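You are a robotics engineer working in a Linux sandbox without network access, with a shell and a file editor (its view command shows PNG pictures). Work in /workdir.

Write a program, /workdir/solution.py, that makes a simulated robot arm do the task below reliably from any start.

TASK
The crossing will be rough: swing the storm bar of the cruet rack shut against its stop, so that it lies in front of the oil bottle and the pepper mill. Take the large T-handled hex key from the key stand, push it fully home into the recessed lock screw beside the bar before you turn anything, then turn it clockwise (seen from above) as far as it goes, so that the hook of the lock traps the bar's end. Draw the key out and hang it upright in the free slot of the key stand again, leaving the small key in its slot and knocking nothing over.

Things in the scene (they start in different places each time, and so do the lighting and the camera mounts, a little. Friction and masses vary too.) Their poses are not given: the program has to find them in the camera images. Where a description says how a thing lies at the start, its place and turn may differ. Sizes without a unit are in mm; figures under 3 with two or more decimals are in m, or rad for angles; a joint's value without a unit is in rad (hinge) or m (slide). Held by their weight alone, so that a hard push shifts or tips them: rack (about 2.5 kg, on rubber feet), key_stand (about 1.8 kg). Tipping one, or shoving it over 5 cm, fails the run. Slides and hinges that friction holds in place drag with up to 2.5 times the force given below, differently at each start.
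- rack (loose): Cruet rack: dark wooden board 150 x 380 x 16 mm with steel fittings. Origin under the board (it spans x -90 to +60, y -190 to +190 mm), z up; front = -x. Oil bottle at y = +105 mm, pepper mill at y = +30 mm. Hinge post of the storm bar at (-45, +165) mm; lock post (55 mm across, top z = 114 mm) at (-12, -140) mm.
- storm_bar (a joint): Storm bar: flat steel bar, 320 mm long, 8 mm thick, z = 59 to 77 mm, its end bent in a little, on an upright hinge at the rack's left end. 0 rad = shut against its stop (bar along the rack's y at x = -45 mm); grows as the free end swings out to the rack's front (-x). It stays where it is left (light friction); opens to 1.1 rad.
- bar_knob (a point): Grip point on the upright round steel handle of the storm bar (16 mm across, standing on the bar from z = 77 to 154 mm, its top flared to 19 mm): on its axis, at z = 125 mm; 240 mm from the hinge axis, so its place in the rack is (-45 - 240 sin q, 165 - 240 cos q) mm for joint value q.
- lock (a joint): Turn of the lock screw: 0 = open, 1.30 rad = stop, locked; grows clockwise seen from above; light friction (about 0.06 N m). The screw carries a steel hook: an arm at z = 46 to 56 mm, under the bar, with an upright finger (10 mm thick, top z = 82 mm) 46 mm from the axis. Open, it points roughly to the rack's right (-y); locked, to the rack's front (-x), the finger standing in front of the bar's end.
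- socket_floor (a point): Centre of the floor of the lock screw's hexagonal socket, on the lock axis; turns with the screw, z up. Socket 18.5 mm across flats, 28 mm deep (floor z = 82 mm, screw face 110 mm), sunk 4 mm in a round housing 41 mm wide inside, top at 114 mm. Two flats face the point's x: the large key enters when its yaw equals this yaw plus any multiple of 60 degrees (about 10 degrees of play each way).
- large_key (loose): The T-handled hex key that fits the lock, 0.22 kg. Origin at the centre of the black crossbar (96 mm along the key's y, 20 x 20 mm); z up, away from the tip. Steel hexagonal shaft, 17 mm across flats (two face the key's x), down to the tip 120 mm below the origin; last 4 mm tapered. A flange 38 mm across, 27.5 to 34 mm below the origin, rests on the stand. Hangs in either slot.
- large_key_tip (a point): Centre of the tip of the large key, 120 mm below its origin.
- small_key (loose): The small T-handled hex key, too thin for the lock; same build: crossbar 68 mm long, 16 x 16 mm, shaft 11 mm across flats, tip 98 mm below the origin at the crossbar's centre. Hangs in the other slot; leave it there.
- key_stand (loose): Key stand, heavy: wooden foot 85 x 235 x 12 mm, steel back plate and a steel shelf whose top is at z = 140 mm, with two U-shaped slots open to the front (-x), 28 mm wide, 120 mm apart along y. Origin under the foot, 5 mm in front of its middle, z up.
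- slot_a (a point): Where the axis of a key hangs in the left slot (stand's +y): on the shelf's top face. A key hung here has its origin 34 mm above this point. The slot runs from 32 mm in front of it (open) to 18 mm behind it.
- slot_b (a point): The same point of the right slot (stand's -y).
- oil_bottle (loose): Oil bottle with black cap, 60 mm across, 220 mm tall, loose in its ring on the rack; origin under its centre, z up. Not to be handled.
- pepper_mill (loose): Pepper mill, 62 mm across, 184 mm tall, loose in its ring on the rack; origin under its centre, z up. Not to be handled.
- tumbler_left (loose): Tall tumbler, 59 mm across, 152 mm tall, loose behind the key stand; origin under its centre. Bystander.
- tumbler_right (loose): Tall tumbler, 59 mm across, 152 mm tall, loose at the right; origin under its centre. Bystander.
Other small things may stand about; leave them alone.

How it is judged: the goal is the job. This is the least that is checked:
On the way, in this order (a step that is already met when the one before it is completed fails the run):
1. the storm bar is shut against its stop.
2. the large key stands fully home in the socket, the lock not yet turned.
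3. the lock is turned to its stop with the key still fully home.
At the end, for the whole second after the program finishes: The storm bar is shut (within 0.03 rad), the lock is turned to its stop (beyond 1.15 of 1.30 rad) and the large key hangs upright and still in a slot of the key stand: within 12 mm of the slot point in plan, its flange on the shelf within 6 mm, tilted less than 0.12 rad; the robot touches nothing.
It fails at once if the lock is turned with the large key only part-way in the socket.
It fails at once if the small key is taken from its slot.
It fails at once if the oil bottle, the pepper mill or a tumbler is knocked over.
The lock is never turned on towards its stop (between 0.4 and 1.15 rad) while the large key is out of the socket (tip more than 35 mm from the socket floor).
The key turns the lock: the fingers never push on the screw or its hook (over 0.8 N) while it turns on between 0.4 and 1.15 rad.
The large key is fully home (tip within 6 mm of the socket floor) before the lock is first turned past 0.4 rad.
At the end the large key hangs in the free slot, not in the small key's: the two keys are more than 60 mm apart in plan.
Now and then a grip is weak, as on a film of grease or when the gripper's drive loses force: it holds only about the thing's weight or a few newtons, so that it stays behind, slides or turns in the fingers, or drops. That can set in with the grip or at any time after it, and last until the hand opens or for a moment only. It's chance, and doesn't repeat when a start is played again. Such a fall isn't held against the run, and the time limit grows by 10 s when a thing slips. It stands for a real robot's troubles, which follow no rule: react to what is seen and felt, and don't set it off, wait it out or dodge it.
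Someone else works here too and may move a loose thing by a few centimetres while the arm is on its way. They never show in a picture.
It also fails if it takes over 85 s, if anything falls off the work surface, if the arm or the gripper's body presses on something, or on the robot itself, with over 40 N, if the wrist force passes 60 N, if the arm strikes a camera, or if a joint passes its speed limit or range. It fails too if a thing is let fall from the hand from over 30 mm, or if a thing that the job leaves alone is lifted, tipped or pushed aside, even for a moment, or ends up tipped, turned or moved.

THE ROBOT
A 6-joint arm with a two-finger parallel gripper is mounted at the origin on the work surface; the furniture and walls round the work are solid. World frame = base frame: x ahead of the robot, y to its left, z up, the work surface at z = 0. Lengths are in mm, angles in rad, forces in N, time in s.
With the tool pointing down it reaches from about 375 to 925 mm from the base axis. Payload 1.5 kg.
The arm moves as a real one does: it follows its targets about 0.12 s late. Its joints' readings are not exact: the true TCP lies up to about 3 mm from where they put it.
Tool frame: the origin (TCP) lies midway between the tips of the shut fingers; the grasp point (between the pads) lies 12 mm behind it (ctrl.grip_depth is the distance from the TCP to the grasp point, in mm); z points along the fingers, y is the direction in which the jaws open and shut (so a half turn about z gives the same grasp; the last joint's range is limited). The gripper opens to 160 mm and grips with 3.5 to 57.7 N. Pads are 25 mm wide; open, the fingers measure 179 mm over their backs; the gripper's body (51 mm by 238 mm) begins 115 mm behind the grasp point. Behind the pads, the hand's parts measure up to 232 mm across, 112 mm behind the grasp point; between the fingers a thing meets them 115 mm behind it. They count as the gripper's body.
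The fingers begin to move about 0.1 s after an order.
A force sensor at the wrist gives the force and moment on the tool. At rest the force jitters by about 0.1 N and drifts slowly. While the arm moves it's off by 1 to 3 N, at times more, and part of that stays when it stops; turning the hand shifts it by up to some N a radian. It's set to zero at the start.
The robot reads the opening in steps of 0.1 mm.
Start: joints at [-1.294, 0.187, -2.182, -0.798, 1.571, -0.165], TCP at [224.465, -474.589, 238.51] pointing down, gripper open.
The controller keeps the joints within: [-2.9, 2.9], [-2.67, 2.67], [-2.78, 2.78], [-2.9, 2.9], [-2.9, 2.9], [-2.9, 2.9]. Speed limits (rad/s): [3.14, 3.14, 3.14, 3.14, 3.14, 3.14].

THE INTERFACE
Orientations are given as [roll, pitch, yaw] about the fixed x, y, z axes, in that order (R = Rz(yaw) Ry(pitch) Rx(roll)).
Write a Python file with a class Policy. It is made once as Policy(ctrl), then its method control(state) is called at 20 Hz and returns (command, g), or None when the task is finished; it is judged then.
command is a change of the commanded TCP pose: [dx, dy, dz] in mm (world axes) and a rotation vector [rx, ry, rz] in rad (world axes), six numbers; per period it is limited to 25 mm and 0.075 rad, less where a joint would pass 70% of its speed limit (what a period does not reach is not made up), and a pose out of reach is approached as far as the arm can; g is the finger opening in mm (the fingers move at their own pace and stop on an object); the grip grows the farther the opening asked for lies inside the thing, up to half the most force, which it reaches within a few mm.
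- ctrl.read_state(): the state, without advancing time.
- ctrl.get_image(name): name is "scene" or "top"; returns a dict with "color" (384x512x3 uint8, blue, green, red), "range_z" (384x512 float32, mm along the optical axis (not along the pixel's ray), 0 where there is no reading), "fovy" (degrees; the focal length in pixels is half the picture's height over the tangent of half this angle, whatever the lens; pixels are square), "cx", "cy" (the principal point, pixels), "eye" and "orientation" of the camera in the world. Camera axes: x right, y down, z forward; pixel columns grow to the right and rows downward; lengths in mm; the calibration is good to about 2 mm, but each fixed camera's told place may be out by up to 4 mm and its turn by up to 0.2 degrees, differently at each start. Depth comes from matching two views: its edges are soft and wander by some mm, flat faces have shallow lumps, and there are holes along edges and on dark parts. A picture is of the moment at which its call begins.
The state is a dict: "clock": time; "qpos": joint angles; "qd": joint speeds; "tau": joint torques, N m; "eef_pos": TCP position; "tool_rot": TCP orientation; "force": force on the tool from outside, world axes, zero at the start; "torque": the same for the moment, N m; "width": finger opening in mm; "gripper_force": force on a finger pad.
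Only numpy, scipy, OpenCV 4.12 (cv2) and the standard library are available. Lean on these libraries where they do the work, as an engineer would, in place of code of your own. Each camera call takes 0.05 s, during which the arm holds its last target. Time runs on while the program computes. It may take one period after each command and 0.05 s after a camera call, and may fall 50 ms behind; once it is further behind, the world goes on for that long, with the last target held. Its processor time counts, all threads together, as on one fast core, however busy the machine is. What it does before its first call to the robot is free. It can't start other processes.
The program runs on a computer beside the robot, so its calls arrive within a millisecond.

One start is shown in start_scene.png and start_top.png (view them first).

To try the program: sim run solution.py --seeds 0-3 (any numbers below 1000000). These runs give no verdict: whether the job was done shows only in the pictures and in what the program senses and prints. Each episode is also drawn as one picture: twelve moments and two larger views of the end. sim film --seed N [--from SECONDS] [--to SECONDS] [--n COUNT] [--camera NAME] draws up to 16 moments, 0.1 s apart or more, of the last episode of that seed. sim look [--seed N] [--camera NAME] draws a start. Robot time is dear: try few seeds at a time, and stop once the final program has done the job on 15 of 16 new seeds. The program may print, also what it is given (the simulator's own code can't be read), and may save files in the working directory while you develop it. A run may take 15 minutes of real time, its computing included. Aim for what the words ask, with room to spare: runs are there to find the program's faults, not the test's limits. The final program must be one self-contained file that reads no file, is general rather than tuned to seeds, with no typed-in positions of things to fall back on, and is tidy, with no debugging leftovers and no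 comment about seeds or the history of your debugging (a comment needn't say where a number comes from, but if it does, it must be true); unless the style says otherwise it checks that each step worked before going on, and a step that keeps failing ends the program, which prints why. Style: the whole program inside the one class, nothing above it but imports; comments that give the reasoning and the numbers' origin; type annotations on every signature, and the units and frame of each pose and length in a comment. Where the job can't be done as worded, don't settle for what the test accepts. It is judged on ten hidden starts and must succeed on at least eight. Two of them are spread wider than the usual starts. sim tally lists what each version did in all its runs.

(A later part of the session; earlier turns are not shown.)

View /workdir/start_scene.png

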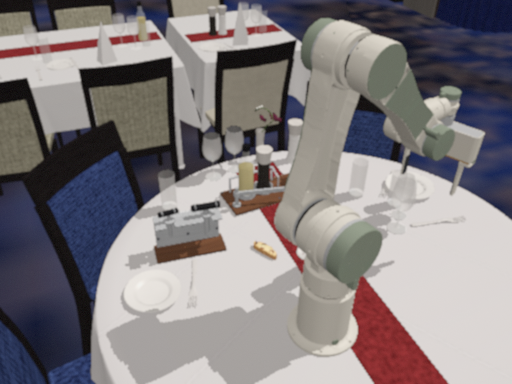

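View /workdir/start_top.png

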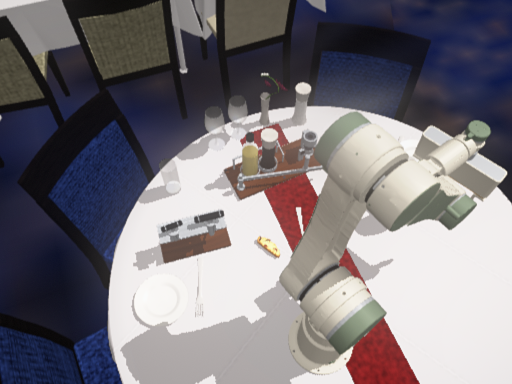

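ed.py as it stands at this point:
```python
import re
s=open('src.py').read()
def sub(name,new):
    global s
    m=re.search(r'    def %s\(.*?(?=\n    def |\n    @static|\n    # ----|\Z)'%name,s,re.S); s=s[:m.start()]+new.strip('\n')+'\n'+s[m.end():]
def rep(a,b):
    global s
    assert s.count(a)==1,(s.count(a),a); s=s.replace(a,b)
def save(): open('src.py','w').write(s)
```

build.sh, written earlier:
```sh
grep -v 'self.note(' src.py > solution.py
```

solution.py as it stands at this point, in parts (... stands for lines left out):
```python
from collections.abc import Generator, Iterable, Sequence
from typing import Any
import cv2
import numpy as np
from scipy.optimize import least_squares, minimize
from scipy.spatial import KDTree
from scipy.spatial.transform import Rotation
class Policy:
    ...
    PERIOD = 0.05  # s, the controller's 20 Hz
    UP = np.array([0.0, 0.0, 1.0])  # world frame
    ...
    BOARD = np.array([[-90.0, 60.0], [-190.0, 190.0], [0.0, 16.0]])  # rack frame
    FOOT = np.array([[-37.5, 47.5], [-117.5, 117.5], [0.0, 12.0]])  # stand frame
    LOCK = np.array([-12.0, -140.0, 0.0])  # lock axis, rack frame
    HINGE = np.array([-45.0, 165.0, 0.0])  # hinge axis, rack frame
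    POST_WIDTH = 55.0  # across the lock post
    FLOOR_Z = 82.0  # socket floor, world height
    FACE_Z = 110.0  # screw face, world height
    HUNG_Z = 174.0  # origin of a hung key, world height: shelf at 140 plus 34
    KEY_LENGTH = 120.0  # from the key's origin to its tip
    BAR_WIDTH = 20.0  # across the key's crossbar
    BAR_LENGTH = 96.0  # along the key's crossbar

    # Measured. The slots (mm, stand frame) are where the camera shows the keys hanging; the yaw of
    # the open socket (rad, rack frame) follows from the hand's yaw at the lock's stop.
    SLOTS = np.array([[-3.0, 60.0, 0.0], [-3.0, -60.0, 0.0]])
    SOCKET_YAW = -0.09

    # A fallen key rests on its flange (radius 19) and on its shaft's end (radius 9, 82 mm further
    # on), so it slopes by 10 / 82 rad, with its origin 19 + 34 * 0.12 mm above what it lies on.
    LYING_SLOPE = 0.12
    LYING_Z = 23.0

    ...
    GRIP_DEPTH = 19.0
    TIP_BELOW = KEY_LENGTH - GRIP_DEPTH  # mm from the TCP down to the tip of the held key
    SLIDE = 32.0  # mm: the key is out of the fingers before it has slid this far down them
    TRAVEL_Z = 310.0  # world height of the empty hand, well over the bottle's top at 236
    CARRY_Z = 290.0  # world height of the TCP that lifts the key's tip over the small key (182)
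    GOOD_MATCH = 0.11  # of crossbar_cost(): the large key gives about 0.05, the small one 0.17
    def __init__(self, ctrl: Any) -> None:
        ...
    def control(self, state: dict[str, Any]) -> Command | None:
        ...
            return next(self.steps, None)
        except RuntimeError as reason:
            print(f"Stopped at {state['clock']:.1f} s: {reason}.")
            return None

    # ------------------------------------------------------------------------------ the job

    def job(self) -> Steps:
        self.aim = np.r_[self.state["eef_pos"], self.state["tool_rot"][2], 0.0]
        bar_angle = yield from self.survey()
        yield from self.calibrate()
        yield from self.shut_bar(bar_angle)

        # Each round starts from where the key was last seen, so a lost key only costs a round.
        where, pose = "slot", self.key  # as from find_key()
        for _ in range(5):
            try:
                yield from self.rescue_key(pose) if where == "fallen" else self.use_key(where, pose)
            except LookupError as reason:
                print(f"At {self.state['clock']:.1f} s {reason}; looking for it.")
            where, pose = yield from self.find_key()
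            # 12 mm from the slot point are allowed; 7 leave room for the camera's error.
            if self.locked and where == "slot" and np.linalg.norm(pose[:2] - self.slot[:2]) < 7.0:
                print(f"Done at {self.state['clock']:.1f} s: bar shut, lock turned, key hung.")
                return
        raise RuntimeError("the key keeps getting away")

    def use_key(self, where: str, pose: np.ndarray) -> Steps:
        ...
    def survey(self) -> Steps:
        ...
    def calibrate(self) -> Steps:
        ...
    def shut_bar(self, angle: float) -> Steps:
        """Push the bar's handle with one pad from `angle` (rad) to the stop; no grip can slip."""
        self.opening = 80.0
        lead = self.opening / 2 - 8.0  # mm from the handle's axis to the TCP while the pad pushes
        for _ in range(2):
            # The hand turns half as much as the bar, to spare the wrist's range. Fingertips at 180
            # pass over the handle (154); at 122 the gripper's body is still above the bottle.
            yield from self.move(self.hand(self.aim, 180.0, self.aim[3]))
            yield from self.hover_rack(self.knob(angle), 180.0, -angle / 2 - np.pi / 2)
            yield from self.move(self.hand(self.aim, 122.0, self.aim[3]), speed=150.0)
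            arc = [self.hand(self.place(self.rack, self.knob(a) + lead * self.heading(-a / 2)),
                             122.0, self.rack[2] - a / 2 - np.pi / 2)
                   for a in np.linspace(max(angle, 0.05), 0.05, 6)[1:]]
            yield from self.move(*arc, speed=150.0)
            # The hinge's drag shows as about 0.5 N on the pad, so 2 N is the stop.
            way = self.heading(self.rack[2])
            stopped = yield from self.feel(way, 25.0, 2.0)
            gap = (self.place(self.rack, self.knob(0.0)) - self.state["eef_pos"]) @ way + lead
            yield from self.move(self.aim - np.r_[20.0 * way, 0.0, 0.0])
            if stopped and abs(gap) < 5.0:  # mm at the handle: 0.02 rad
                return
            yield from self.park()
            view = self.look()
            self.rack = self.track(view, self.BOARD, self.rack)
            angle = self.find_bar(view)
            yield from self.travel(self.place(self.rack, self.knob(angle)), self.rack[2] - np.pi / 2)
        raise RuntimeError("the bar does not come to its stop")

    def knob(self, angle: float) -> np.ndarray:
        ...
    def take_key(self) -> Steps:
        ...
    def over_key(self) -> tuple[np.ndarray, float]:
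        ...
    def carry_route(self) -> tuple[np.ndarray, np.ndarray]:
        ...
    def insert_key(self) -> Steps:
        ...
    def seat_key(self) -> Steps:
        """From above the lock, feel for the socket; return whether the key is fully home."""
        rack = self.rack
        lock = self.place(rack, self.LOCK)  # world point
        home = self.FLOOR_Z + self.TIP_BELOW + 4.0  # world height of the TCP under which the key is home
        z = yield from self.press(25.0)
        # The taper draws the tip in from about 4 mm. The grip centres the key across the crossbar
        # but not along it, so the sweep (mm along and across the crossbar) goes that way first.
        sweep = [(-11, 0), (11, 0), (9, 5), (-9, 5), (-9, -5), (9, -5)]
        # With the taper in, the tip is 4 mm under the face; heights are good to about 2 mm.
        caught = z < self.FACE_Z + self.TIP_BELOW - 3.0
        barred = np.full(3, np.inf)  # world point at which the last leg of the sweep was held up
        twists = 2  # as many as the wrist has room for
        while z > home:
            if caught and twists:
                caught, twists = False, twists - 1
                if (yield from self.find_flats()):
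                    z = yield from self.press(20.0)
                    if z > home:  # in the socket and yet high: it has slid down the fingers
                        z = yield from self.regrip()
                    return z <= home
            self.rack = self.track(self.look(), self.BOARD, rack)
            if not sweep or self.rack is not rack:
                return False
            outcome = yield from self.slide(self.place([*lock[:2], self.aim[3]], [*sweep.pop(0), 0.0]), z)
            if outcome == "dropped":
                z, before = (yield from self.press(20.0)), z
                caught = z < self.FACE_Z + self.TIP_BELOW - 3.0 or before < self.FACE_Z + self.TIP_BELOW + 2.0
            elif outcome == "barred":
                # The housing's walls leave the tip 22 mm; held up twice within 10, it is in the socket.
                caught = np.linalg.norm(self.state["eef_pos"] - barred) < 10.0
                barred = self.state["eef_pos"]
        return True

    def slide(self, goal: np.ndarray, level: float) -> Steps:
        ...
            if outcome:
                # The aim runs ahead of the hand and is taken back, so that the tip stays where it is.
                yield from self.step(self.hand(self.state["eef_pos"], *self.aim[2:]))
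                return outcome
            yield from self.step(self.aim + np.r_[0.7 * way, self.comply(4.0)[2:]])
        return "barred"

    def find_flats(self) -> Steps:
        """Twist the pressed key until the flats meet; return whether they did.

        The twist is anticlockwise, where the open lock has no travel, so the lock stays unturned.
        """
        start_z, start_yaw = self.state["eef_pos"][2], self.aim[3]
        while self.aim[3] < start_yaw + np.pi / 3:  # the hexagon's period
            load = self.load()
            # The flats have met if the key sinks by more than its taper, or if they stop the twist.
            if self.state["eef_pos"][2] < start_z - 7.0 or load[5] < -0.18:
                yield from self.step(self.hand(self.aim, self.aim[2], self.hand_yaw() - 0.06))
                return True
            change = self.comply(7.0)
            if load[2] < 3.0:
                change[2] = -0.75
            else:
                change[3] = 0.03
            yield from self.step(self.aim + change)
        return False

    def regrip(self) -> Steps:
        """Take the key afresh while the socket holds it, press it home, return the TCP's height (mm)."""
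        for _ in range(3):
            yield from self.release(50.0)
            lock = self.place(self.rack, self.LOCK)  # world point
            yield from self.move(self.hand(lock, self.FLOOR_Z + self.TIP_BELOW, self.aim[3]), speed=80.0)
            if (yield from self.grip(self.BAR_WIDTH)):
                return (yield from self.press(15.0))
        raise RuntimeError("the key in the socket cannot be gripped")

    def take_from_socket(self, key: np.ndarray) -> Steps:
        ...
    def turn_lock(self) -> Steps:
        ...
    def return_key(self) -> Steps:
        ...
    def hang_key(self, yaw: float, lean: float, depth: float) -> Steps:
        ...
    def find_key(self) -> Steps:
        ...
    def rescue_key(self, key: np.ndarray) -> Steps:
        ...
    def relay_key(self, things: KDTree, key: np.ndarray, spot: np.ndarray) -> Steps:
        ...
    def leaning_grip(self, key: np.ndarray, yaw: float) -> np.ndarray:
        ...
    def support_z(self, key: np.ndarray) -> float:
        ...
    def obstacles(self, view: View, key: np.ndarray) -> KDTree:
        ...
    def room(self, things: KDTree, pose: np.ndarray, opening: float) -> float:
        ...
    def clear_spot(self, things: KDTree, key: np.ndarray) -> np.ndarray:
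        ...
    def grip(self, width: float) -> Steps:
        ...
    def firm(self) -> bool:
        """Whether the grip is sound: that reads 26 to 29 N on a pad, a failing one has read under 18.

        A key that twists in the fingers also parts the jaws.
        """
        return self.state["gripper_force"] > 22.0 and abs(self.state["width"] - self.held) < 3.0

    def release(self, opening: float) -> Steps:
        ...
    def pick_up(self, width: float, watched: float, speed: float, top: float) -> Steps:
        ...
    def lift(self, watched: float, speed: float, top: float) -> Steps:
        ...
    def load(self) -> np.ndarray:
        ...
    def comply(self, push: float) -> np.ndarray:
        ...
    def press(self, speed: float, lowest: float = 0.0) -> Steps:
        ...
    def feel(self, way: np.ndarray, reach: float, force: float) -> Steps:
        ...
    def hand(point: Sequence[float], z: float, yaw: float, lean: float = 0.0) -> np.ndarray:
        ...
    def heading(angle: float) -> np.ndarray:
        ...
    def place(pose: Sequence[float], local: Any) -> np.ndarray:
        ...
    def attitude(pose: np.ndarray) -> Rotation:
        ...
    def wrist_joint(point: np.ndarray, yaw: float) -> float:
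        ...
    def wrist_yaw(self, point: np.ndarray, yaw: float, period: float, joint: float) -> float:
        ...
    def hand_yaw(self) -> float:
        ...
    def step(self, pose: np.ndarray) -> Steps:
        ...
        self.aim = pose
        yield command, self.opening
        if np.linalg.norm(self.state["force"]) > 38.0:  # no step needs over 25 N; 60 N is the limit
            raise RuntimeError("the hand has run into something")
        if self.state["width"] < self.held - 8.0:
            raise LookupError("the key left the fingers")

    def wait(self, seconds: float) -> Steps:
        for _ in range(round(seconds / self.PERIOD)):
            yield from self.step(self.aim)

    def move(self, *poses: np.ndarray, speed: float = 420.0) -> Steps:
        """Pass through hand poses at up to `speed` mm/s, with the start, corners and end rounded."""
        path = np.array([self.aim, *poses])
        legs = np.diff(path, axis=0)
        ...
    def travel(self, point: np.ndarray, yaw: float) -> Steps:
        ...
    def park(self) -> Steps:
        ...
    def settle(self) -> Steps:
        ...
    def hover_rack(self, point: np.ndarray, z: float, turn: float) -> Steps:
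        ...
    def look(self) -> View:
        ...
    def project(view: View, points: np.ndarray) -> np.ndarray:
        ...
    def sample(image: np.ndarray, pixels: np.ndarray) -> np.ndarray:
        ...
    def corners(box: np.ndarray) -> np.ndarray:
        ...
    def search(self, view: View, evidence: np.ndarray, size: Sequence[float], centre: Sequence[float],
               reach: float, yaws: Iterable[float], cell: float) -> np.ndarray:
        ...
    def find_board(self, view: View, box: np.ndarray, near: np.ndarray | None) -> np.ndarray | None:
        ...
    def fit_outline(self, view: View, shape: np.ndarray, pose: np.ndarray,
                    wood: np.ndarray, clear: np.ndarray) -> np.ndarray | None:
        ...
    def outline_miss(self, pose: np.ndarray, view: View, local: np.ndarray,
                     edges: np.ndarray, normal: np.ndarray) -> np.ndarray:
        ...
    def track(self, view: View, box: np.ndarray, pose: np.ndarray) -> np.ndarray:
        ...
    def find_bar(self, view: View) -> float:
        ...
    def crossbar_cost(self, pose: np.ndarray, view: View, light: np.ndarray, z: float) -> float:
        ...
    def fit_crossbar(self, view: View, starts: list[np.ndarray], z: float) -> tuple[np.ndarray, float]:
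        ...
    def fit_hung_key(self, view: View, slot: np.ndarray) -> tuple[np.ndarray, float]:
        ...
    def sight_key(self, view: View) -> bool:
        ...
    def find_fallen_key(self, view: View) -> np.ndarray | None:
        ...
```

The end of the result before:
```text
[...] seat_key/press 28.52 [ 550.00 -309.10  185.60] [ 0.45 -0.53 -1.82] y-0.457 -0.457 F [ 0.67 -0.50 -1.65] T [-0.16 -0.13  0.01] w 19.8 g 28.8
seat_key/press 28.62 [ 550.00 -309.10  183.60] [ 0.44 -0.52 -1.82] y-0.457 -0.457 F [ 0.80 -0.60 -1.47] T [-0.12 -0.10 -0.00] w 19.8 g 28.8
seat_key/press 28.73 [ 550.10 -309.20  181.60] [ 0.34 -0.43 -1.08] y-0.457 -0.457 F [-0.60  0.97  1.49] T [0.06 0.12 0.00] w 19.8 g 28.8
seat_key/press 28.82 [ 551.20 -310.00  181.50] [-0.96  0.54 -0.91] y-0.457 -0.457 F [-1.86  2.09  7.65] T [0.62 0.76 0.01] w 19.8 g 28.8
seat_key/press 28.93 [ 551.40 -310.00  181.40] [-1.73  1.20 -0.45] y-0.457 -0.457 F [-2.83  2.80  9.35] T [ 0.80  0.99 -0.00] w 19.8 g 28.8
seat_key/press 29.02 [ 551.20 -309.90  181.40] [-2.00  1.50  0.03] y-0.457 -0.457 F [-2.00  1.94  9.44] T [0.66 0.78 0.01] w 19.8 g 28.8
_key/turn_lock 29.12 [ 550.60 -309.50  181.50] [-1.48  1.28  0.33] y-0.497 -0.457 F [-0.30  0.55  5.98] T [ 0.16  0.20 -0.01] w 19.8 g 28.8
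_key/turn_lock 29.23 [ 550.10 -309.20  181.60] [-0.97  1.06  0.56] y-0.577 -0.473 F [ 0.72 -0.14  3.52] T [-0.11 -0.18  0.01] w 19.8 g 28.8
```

```bash
cd /workdir && python - <<'E'
from ed import *
sub('find_flats','''
    def find_flats(self) -> Steps:
        """Work the key that rests on its taper into the socket; return whether the flats met.

        Mostly it is only wedged to one side, and stirring frees it without turning anything. The
        last resort is an anticlockwise twist: the open lock has no travel that way and stays put.
        """
        start_z, start_yaw = self.state["eef_pos"][2], self.aim[3]
        stir = [0.8 * self.heading(i * np.pi / 6) for i in range(36)]  # mm, world axes: three circles of 3 mm
        while self.aim[3] < start_yaw + np.pi / 3:  # the hexagon's period
            load = self.load()
            # The flats have met if the key sinks by more than its taper, or if they stop the twist.
            if self.state["eef_pos"][2] < start_z - 7.0 or load[5] < -0.18:
                yield from self.step(self.hand(self.aim, self.aim[2], max(self.hand_yaw() - 0.06, start_yaw)))
                return True
            change = self.comply(7.0)
            if load[2] < 3.0:
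                change[2] = -0.75
            elif stir:
                change[:3] += stir.pop(0)
            else:
                change[3] = 0.03
            yield from self.step(self.aim + change)
        return False
''')
rep('SOCKET_YAW = -0.09','SOCKET_YAW = -0.08')
rep("the small one 0.14 or more","the small one 0.13 or more")
rep("that reads 26 to 29 N on a pad, a failing one has read under 18.","that reads 26 to 29 N on a pad, a weak one under 18.")
rep("to the stop; no grip can slip.","to the stop; a push needs no exact arc.")
rep("twists = 2  # as many as the wrist has room for","twists = 2  # as many as the wrist has room for")
save()
E
cat t1.py; cat > t7.py <<'E'
import sys
sys.path.insert(0,'/workdir')
import numpy as np, dev
class Policy(dev.Policy):
    """several seatings with the aim off to one side"""
    def seat_key(s):
        p=s.aim.copy()
        for a in np.arange(6)*np.pi/3+.3:
            yield from s.move(p+np.r_[3.0*s.heading(a),0,0]); yield from s.settle()
            t=s.state['clock']; ok=yield from super().seat_key(); print('   ->',ok,'twist %.3f'%(s.aim[3]-p[3]),'%.1f s'%(s.state['clock']-t))
            yield from s.lift(24.,40.,p[2]-15)
            p[2]=s.aim[2] if a<1 else p[2]
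            p[2]=228.
        raise RuntimeError('end')
E
sim run t7.py --seeds 115,44 2>&1 | tail -60
```

```text
import sys
sys.path.insert(0,'/workdir')
import dev
class Policy(dev.Policy):
    "wrong socket yaw; key lost at the start of the draw"
    SOCKET_YAW=0.40; done=False
    def lift(s,*a):
        if s.locked and not s.done:
            s.done=True; s.opening=50.; yield from s.wait(.4); yield from s.move(s.aim+[0,0,60,0,0]); s.opening=5.; yield from s.wait(1)
        return (yield from super().lift(*a))
seed 115: ran (58.59 s, 0.24 s of it while the program computed)
  peaks (forces smoothed over 0.04 s; joint_speed as a share of its limit): {'wrist_N': 15.39, 'joint_speed': 0.6}
  printed:
    1.6 survey [ 545.898 -176.084    0.127] [489.265 204.316   0.094] [0.224 0.048]
    11.1 shift [-0.331  6.358  0.   ]
    14.7 bar 0.264 True -0.815
    19.5 grip 19.888 28.752
    26.7 pressed 108.693
    29.2 slid dropped 80.958 True [-3.087  0.26 ]
       -> True twist 0.000 4.5 s
    32.3 pressed 108.542
    34.8 slid dropped 80.923 True [-3.775  0.534]
       -> True twist 0.000 3.7 s
    37.8 pressed 104.296
    39.7 twisted in 80.867
       -> True twist 0.000 3.3 s
    42.6 pressed 108.480
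    45.0 slid dropped 80.887 True [-4.429  0.425]
       -> True twist 0.000 3.6 s
    47.9 pressed 108.558
    50.8 slid dropped 80.865 True [-5.041  0.566]
       -> True twist 0.000 4.2 s
    53.8 pressed 108.583
    56.4 slid dropped 80.834 True [-5.698  0.475]
       -> True twist 0.000 3.9 s
    Stopped at 57.2 s: end.
    data/run42_4221.pkl
seed 44: ran (53.8 s, 0.25 s of it while the program computed)
  peaks (forces smoothed over 0.04 s; joint_speed as a share of its limit): {'wrist_N': 14.9, 'joint_speed': 0.58}
  printed:
    1.6 survey [ 648.051 -141.233    0.184] [518.075 253.248  -0.288] [0.189 0.037]
    10.8 shift [-6.347 -0.687  0.   ]
    14.7 bar 0.354 True -0.393
    19.6 grip 19.775 28.793
    28.4 pressed 80.718
       -> True twist 0.000 3.2 s
    33.0 pressed 80.772
       -> True twist 0.000 2.7 s
    37.0 pressed 80.719
       -> True twist 0.000 2.4 s
    41.1 pressed 80.763
       -> True twist 0.000 2.4 s
    44.5 pressed 104.238
    46.4 twisted in 80.756
       -> True twist 0.000 3.6 s
    49.4 pressed 108.439
    51.6 slid dropped 80.731 True [ 0.516 -0.435]
       -> True twist 0.000 3.6 s
    Stopped at 52.4 s: end.
    data/run41_4222.pkl
seed 44 drawn, picture: /workdir/pics/film_48_44.png
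seed 115 drawn, picture: /workdir/pics/film_48_115.png
2 run
```

```bash
cd /workdir && sim run t1.py --seeds 45 2>&1 | tail -30; sh build.sh; python -m pyflakes solution.py; python - <<'E'
import ast,re
s=open('solution.py').read(); t=ast.parse(s)
print([type(n).__name__ for n in t.body], len(s.splitlines()), max(map(len,s.splitlines())))
for f in ast.walk(t):
    if isinstance(f,ast.FunctionDef):
        if f.returns is None or any(a.annotation is None and a.arg!='self' for a in f.args.args+f.args.kwonlyargs+([f.args.vararg] if f.args.vararg else [])): print('annot',f.name)
        st={n.id for n in ast.walk(f) if isinstance(n,ast.Name) and isinstance(n.ctx,ast.Store)}|{a.arg for a in f.args.args}
        ld={n.id for n in ast.walk(f) if isinstance(n,ast.Name) and isinstance(n.ctx,ast.Load)}
        if st-ld-{'_','self'}: print('unused',f.name,st-ld)
        if s.count('.'+f.name)==0: print('uncalled',f.name)
for c in re.findall(r'^    ([A-Z_]+) =',s,re.M):
    if len(re.findall(r'\b'+c+r'\b',s))<2: print('const',c)
print(re.findall(r'.*(?:note|seed|debug).*',s))
E
sed -n 60,85p solution.py
```

```text
seed 45: ran (55.68 s, 0.33 s of it while the program computed)
  peaks (forces smoothed over 0.04 s; joint_speed as a share of its limit): {'wrist_N': 13.39, 'joint_speed': 0.54}
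  printed:
    1.6 survey [ 596.134 -146.361    0.125] [499.823 246.708  -0.015] [0.173 0.033]
    10.9 shift [-8.975  6.386  0.   ]
    14.8 bar 0.383 True -0.506
    19.7 grip 19.888 28.680
    26.1 pressed 104.531
    30.6 twisted in 80.999
    30.6 home [-0.845 -0.741]
    32.8 turned 1.402 0.085 -0.061
    At 34.4 s the key left the fingers; looking for it.
    37.6 socketfit [ 588.295 -278.732    2.972] 0.029
    43.3 grip 19.775 28.811
    51.0 entered -8 0 32.000
    52.9 hung -1.247
    Done at 54.2 s: bar shut, lock turned, key hung.
    data/run43_4271.pkl
seed 45 drawn, picture: /workdir/pics/film_49_45.png
1 run
['ImportFrom', 'ImportFrom', 'Import', 'Import', 'ImportFrom', 'ImportFrom', 'ImportFrom', 'ClassDef'] 1006 129
uncalled __init__
uncalled control
[]
    # Fingertips this far below the key's origin (mm) put the pads over the crossbar and stay
    # clear of the flange at 27.5, which then stops the key from being pushed far up the fingers.
    GRIP_DEPTH = 19.0
    TIP_BELOW = KEY_LENGTH - GRIP_DEPTH  # mm from the TCP down to the tip of the held key
    SLIDE = 32.0  # mm: the key is out of the fingers before it has slid this far down them
    TRAVEL_Z = 310.0  # world height of the empty hand, well over the bottle's top at 236
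    CARRY_Z = 290.0  # world height of the TCP that lifts the key's tip over the small key (182)
    GOOD_MATCH = 0.125  # of crossbar_cost(): the large key gives 0.05, or 0.11 in glare; the small one 0.13 or more

    def __init__(self, ctrl: Any) -> None:
        self.ctrl = ctrl
        self.state: dict[str, Any] = {}
        self.aim = np.zeros(5)  # hand pose that the arm is being sent to
        self.opening = 160.0  # mm asked of the fingers
        self.held = 0.0  # mm of key that should be between the fingers; 0 when they are empty
        self.zero = np.zeros(6)  # wrist force and moment with nothing touched, world axes
        self.shift = np.zeros(3)  # mm, world axes: correction of the camera's told place
        self.rack = np.zeros(3)  # plan pose, world frame
        self.stand = np.zeros(3)  # plan pose, world frame
        self.slot = np.zeros(3)  # the large key's slot: mm, stand frame
        self.key = np.zeros(3)  # plan pose of the key when last seen hanging, stand frame
        self.locked = False
        self.steps = self.job()

    def control(self, state: dict[str, Any]) -> Command | None:
        self.state = state
```

```bash
cd /workdir && awk 'length>120{print FILENAME": "NR": "$0}' solution.py
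```

```text
solution.py: 478:         yield from self.move(self.hand(leaning, 65.0, *leaning[3:]), self.hand(leaning, 45.0, *leaning[3:]), speed=200.0)
solution.py: 859:         wood = ((warmth > np.interp(red, [100, 130, 200], [4, 20, 60])) & (abs(green - blue - 0.36 * warmth) < 0.23 * warmth + 3)
```

```bash
cd /workdir && python - <<'E'
from ed import *
rep("""self.hand(leaning, 45.0, *leaning[3:]), speed=200.0)""","""self.hand(leaning, 45.0, *leaning[3:]),
                             speed=200.0)""")
rep("""        wood = ((warmth > np.interp(red, [100, 130, 200], [4, 20, 60])) & (abs(green - blue - 0.36 * warmth) < 0.23 * warmth + 3)
                & (height > -25) & (height < 45))""","""        wood = ((warmth > np.interp(red, [100, 130, 200], [4, 20, 60]))
                & (abs(green - blue - 0.36 * warmth) < 0.23 * warmth + 3) & (height > -25) & (height < 45))""")
rep("""Command | None:
        self.state""",'''Command | None:
        """The next command, or None once the job is done or has been given up."""
        self.state''')
rep("""    def job(self) -> Steps:
""",'''    def job(self) -> Steps:
        """The whole task; it ends only when the camera shows the key back in its slot."""
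''')
rep("""    def wait(self, seconds: float) -> Steps:
""",'''    def wait(self, seconds: float) -> Steps:
        """Hold the aim, with step()'s watch kept up."""
''')
save()
E
sh build.sh; md5sum solution.py; sim run solution.py --seeds 200-203 2>&1
```

```text
ca9175e11d22d02107d17c0e6c6d51b8  solution.py
seed 200: ran (42.08 s, 0.23 s of it while the program computed)
  peaks (forces smoothed over 0.04 s; joint_speed as a share of its limit): {'wrist_N': 14.76, 'joint_speed': 0.57}
  printed:
    Done at 40.7 s: bar shut, lock turned, key hung.
seed 201: ran (42.71 s, 0.26 s of it while the program computed)
  peaks (forces smoothed over 0.04 s; joint_speed as a share of its limit): {'wrist_N': 15.33, 'joint_speed': 0.59}
  printed:
    Done at 41.3 s: bar shut, lock turned, key hung.
seed 202: ran (43.25 s, 0.25 s of it while the program computed)
  peaks (forces smoothed over 0.04 s; joint_speed as a share of its limit): {'wrist_N': 14.77, 'joint_speed': 0.53}
  printed:
    Done at 41.9 s: bar shut, lock turned, key hung.
seed 203: ran (48.65 s, 0.25 s of it while the program computed)
  peaks (forces smoothed over 0.04 s; joint_speed as a share of its limit): {'wrist_N': 13.58, 'joint_speed': 0.44}
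  printed:
    Done at 47.2 s: bar shut, lock turned, key hung.
seed 200 drawn, picture: /workdir/pics/film_53_200.png
seed 201 drawn, picture: /workdir/pics/film_53_201.png
seed 202 drawn, picture: /workdir/pics/film_53_202.png
seed 203 drawn, picture: /workdir/pics/film_53_203.png
4 run
```

View /workdir/pics/film_53_203.png

View /workdir/pics/film_53_200.png

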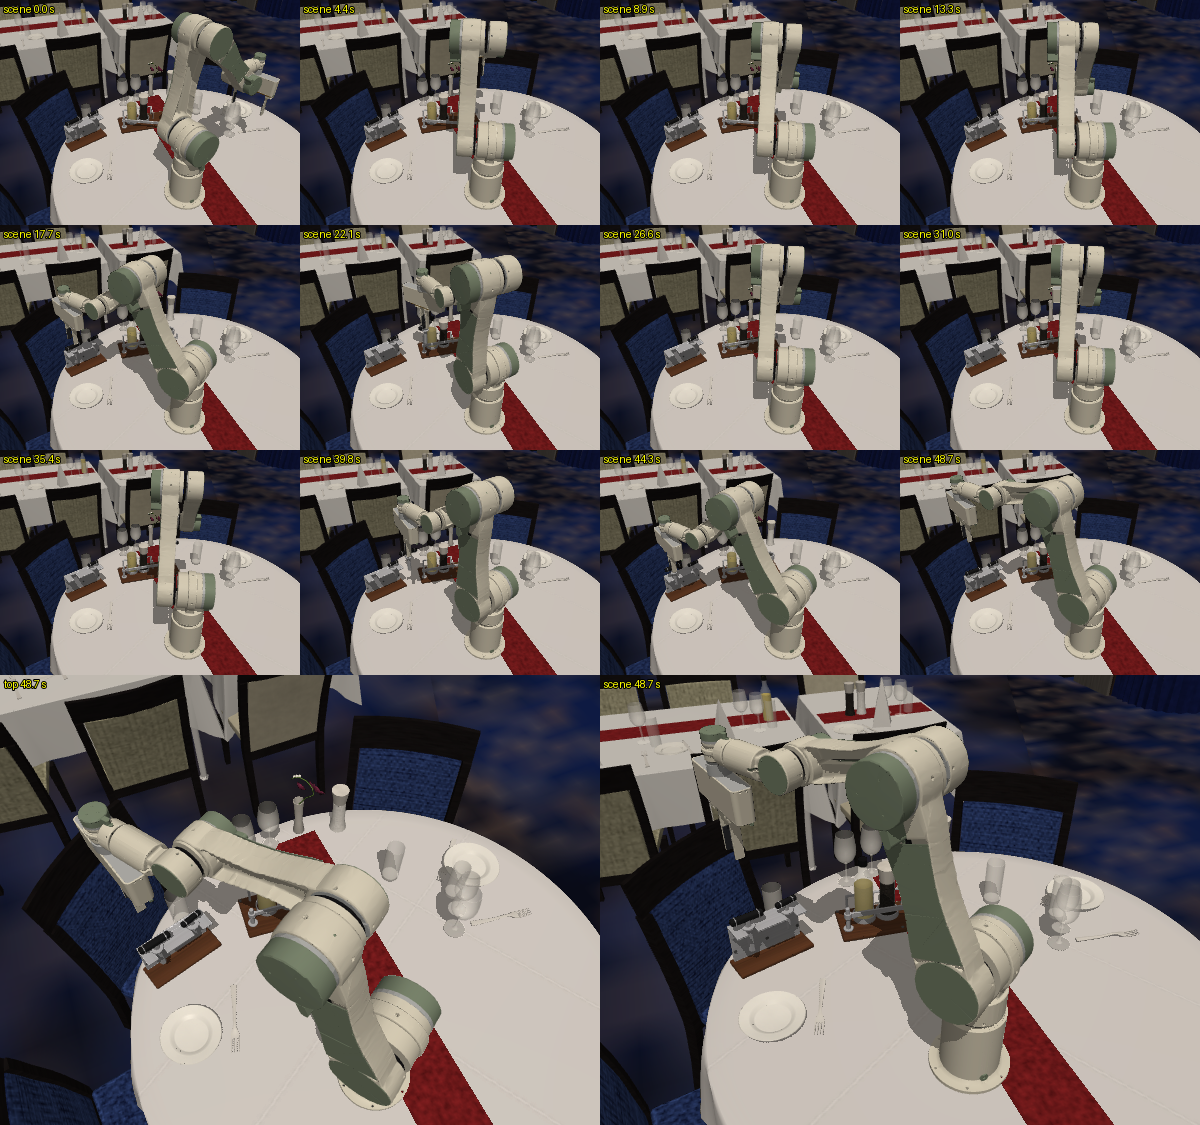

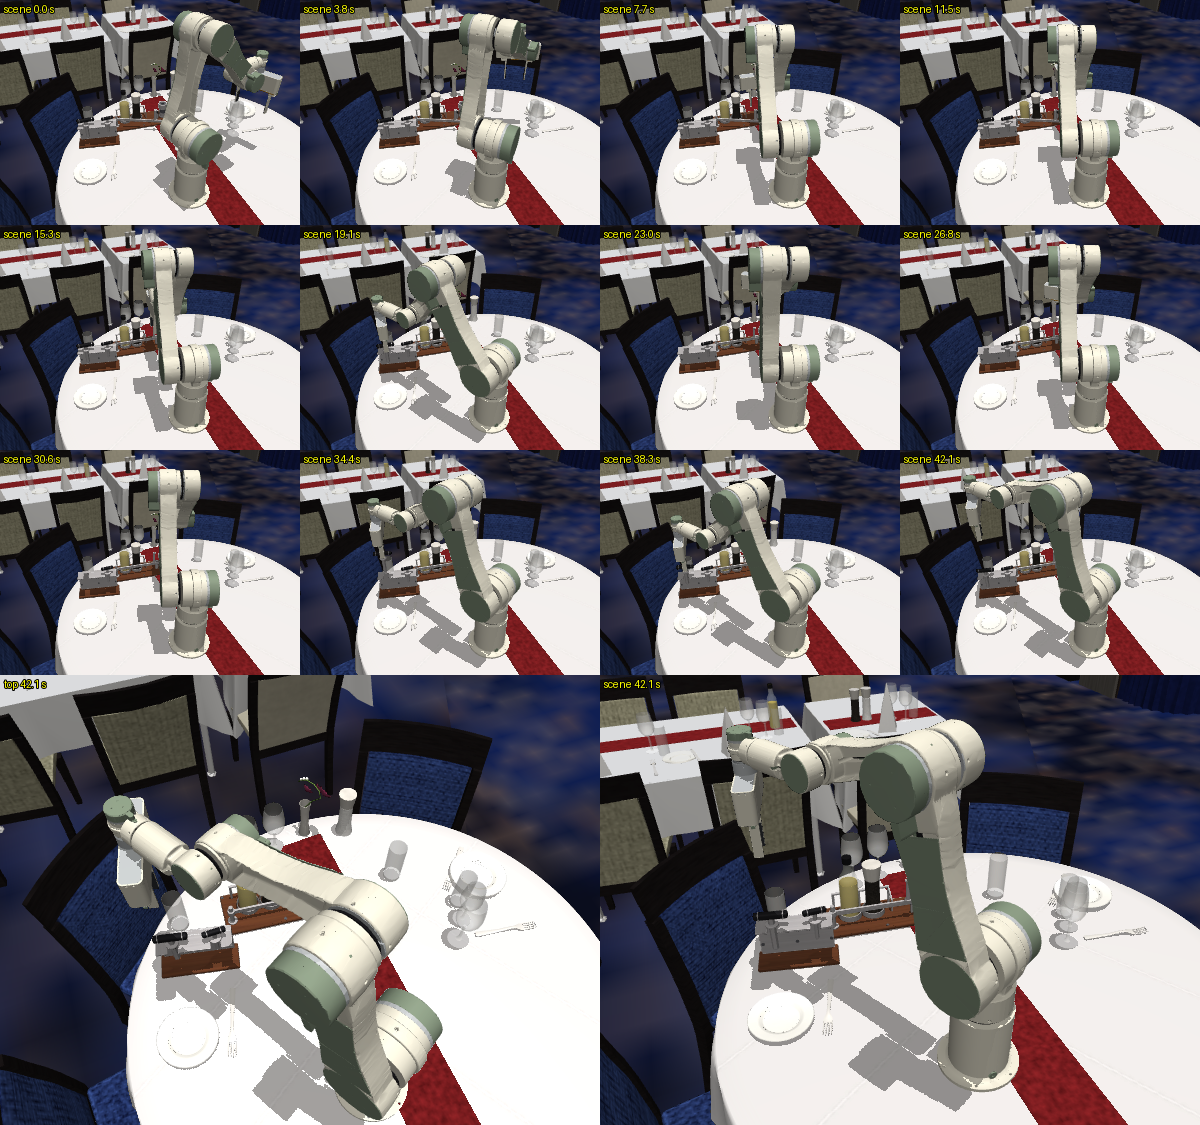

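```bash
cd /workdir && cat > t8.py <<'E'
import sys
sys.path.insert(0,'/workdir')
import numpy as np, dev, cv2
class Policy(dev.Policy):
    def job(s):
        yield from super().job()
        yield from s.park(); yield from s.wait(.3)
        v=s.look(); print('bar',s.find_bar(v),'rack',s.find_board(v,s.BOARD,s.rack)-s.rack,'key',s.key)
        u=s.project(v,s.place(s.rack,s.LOCK+[0,50,70])).astype(int)
        cv2.imwrite('o.png',cv2.resize(v['colour'][u[1]-50:u[1]+50,u[0]-75:u[0]+65].astype(np.uint8),None,fx=7,fy=7,interpolation=cv2.INTER_CUBIC))
E
sim run t8.py --seeds 203 2>&1 | tail -30
```

View /workdir/o.png

```text
seed 203: ran (46.9 s, 0.25 s of it while the program computed)
  peaks (forces smoothed over 0.04 s; joint_speed as a share of its limit): {'wrist_N': 12.79, 'joint_speed': 0.44}
  printed:
    1.6 survey [598.429 -35.083  -0.108] [545.641 374.422   0.278] [0.029 0.175]
    10.6 shift [-3.154 -4.889  0.   ]
    14.5 bar 0.399 True -0.226
    19.6 grip 19.888 28.684
    27.2 pressed 81.021
    27.2 home [ 0.088 -0.592]
    29.8 turned 1.490 0.128 -0.060
    37.6 entered -8 0 32.000
    39.5 hung -1.227
    Done at 40.8 s: bar shut, lock turned, key hung.
    bar 0.03064483323546468 rack [-0.324  0.194 -0.002] key [-4.597 60.167 -0.012]
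    data/run44_4423.pkl
seed 203 drawn, picture: /workdir/pics/film_54_203.png
1 run
```

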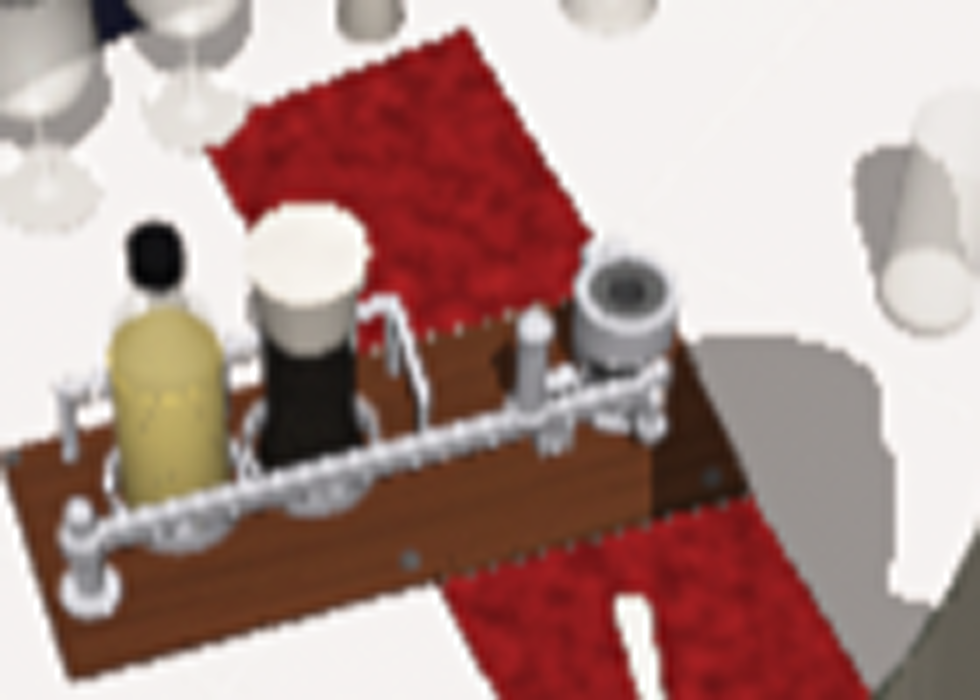

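```bash
cd /workdir && sim run solution.py --seeds 204-207 2>&1 | grep -v drawn; sim run solution.py --seeds 208-211 2>&1 | grep -v drawn
```

```text
seed 204: ran (42.35 s, 0.25 s of it while the program computed)
  peaks (forces smoothed over 0.04 s; joint_speed as a share of its limit): {'wrist_N': 14.2, 'joint_speed': 0.64}
  printed:
    Done at 41.0 s: bar shut, lock turned, key hung.
seed 205: ran (42.76 s, 0.26 s of it while the program computed)
  peaks (forces smoothed over 0.04 s; joint_speed as a share of its limit): {'wrist_N': 13.5, 'joint_speed': 0.41}
  printed:
    Done at 41.4 s: bar shut, lock turned, key hung.
seed 206: ran (43.59 s, 0.24 s of it while the program computed)
  peaks (forces smoothed over 0.04 s; joint_speed as a share of its limit): {'wrist_N': 14.98, 'joint_speed': 0.49}
  printed:
    Done at 42.2 s: bar shut, lock turned, key hung.
seed 207: ran (42.49 s, 0.24 s of it while the program computed)
  peaks (forces smoothed over 0.04 s; joint_speed as a share of its limit): {'wrist_N': 13.3, 'joint_speed': 0.54}
  printed:
    Done at 41.1 s: bar shut, lock turned, key hung.
4 run
seed 208: ran (42.71 s, 0.26 s of it while the program computed)
  peaks (forces smoothed over 0.04 s; joint_speed as a share of its limit): {'wrist_N': 14.05, 'joint_speed': 0.51}
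  printed:
    Done at 41.3 s: bar shut, lock turned, key hung.
seed 209: ran (41.36 s, 0.26 s of it while the program computed)
  peaks (forces smoothed over 0.04 s; joint_speed as a share of its limit): {'wrist_N': 16.8, 'joint_speed': 0.63}
  printed:
    Done at 40.0 s: bar shut, lock turned, key hung.
seed 210: ran (42.98 s, 0.23 s of it while the program computed)
  peaks (forces smoothed over 0.04 s; joint_speed as a share of its limit): {'wrist_N': 14.93, 'joint_speed': 0.55}
  printed:
    Done at 41.6 s: bar shut, lock turned, key hung.
seed 211: ran (43.14 s, 0.24 s of it while the program computed)
  peaks (forces smoothed over 0.04 s; joint_speed as a share of its limit): {'wrist_N': 14.81, 'joint_speed': 0.5}
  printed:
    Done at 41.7 s: bar shut, lock turned, key hung.
4 run
```

```bash
cd /workdir && sim run solution.py --seeds 212-215 2>&1 | grep -v drawn; python - <<'E'
import cv2,glob,numpy as np,os
T=[]
for s in range(200,216):
    f=sorted(glob.glob(f'pics/film_*_{s}.png'),key=os.path.getmtime)[0]; im=cv2.imread(f); h=im.shape[0]
    c=im[h-450+130:h-450+330,600+100:600+480].copy(); cv2.putText(c,str(s),(4,18),0,.6,(0,255,255),2); T.append(c)
cv2.imwrite('o.png',np.vstack([np.hstack(T[i:i+4]) for i in range(0,16,4)]))
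E
sim tally | tail -15; md5sum solution.py
```

View /workdir/o.png

```text
seed 212: ran (43.32 s, 0.27 s of it while the program computed)
  peaks (forces smoothed over 0.04 s; joint_speed as a share of its limit): {'wrist_N': 14.62, 'joint_speed': 0.46}
  printed:
    At 19.6 s the grip does not hold; gripping again.
    Done at 41.9 s: bar shut, lock turned, key hung.
seed 213: ran (42.44 s, 0.24 s of it while the program computed)
  peaks (forces smoothed over 0.04 s; joint_speed as a share of its limit): {'wrist_N': 14.66, 'joint_speed': 0.41}
  printed:
    Done at 41.0 s: bar shut, lock turned, key hung.
seed 214: ran (43.65 s, 0.25 s of it while the program computed)
  peaks (forces smoothed over 0.04 s; joint_speed as a share of its limit): {'wrist_N': 13.82, 'joint_speed': 0.57}
  printed:
    Done at 42.2 s: bar shut, lock turned, key hung.
seed 215: ran (41.76 s, 0.26 s of it while the program computed)
  peaks (forces smoothed over 0.04 s; joint_speed as a share of its limit): {'wrist_N': 14.06, 'joint_speed': 0.53}
  printed:
    Done at 40.4 s: bar shut, lock turned, key hung.
4 run
versions 1-7: 19 runs
version 8, t1.py: 2 runs, on seeds 9,45; peak wrist force 16 N, highest fall 0 mm, largest shift of a thing to be left alone 0 mm
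version 9, t2.py: 1 runs, on seeds 10; peak wrist force 16 N, highest fall 0 mm, largest shift of a thing to be left alone 0 mm
version 10, drop.py: 5 runs, on seeds 11-12,42; peak wrist force 20 N, highest fall 156 mm, largest shift of a thing to be left alone 17 mm
version 11, drop2.py: 3 runs, on seeds 13-14,43; peak wrist force 16 N, highest fall 162 mm, largest shift of a thing to be left alone 0 mm
version 12, t3.py: 1 runs, on seeds 15; peak wrist force 15 N, highest fall 0 mm, largest shift of a thing to be left alone 0 mm
version 13, t4.py: 1 runs, on seeds 16; peak wrist force 17 N, highest fall 0 mm, largest shift of a thing to be left alone 0 mm
version 14, dev.py: 12 runs, on seeds 20-27,115,125,129; peak wrist force 17 N, highest fall 0 mm, largest shift of a thing to be left alone 0 mm
version 15, t5.py: 2 runs, on seeds 40-41; peak wrist force 15 N, highest fall 0 mm, largest shift of a thing to be left alone 0 mm
version 16, t6.py: 1 runs, on seeds 40; peak wrist force 3 N, highest fall 0 mm, largest shift of a thing to be left alone 0 mm
version 17, t7.py: 2 runs, on seeds 44,115; peak wrist force 15 N, highest fall 0 mm, largest shift of a thing to be left alone 0 mm
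version 18, solution.py as it stands: 16 runs, on seeds 200-215; peak wrist force 17 N, highest fall 0 mm, largest shift of a thing to be left alone 0 mm
version 19, t8.py: 1 runs, on seeds 203; peak wrist force 13 N, highest fall 0 mm, largest shift of a thing to be left alone 0 mm
ca9175e11d22d02107d17c0e6c6d51b8  solution.py
```

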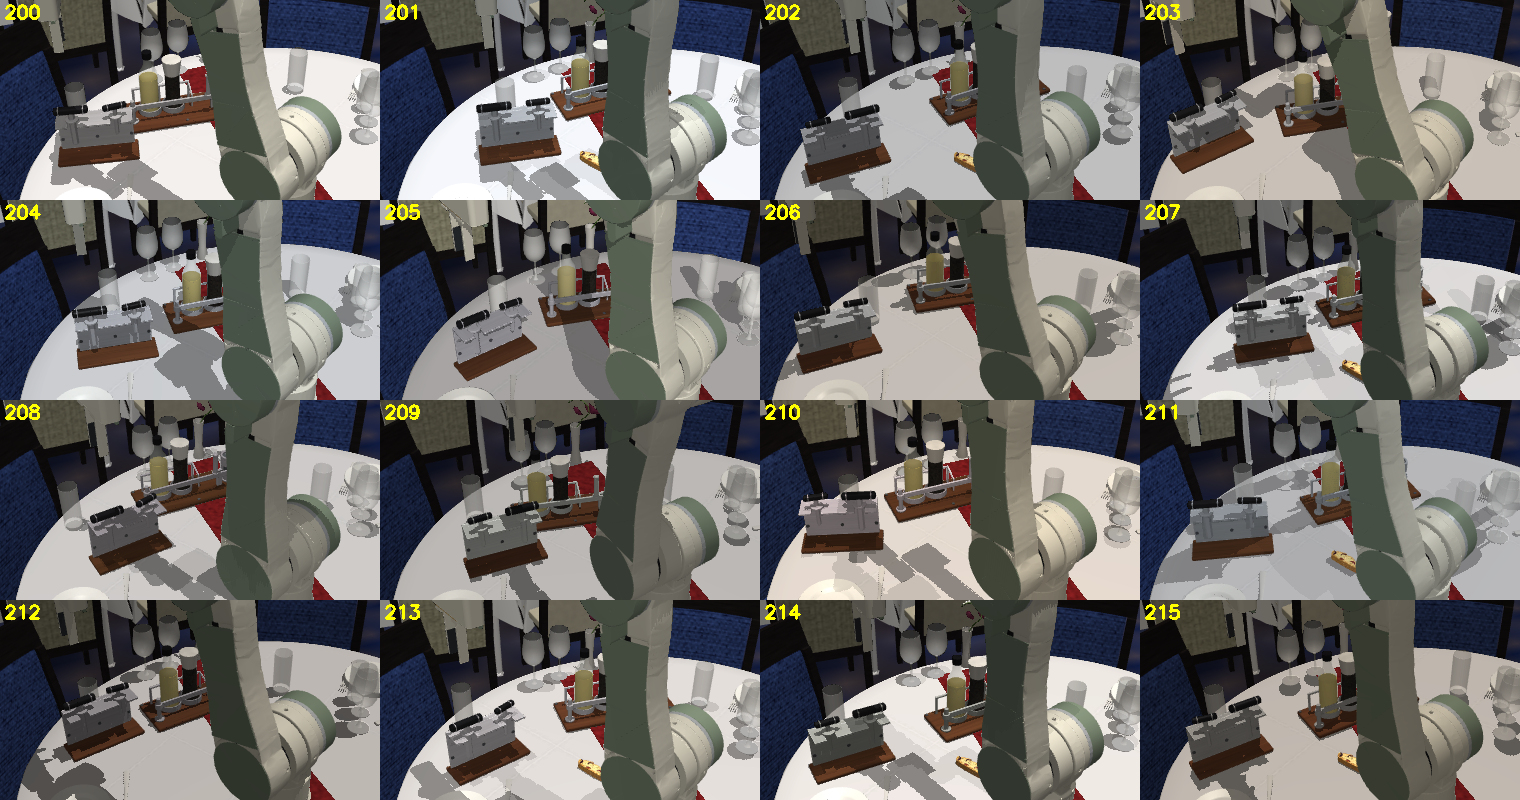

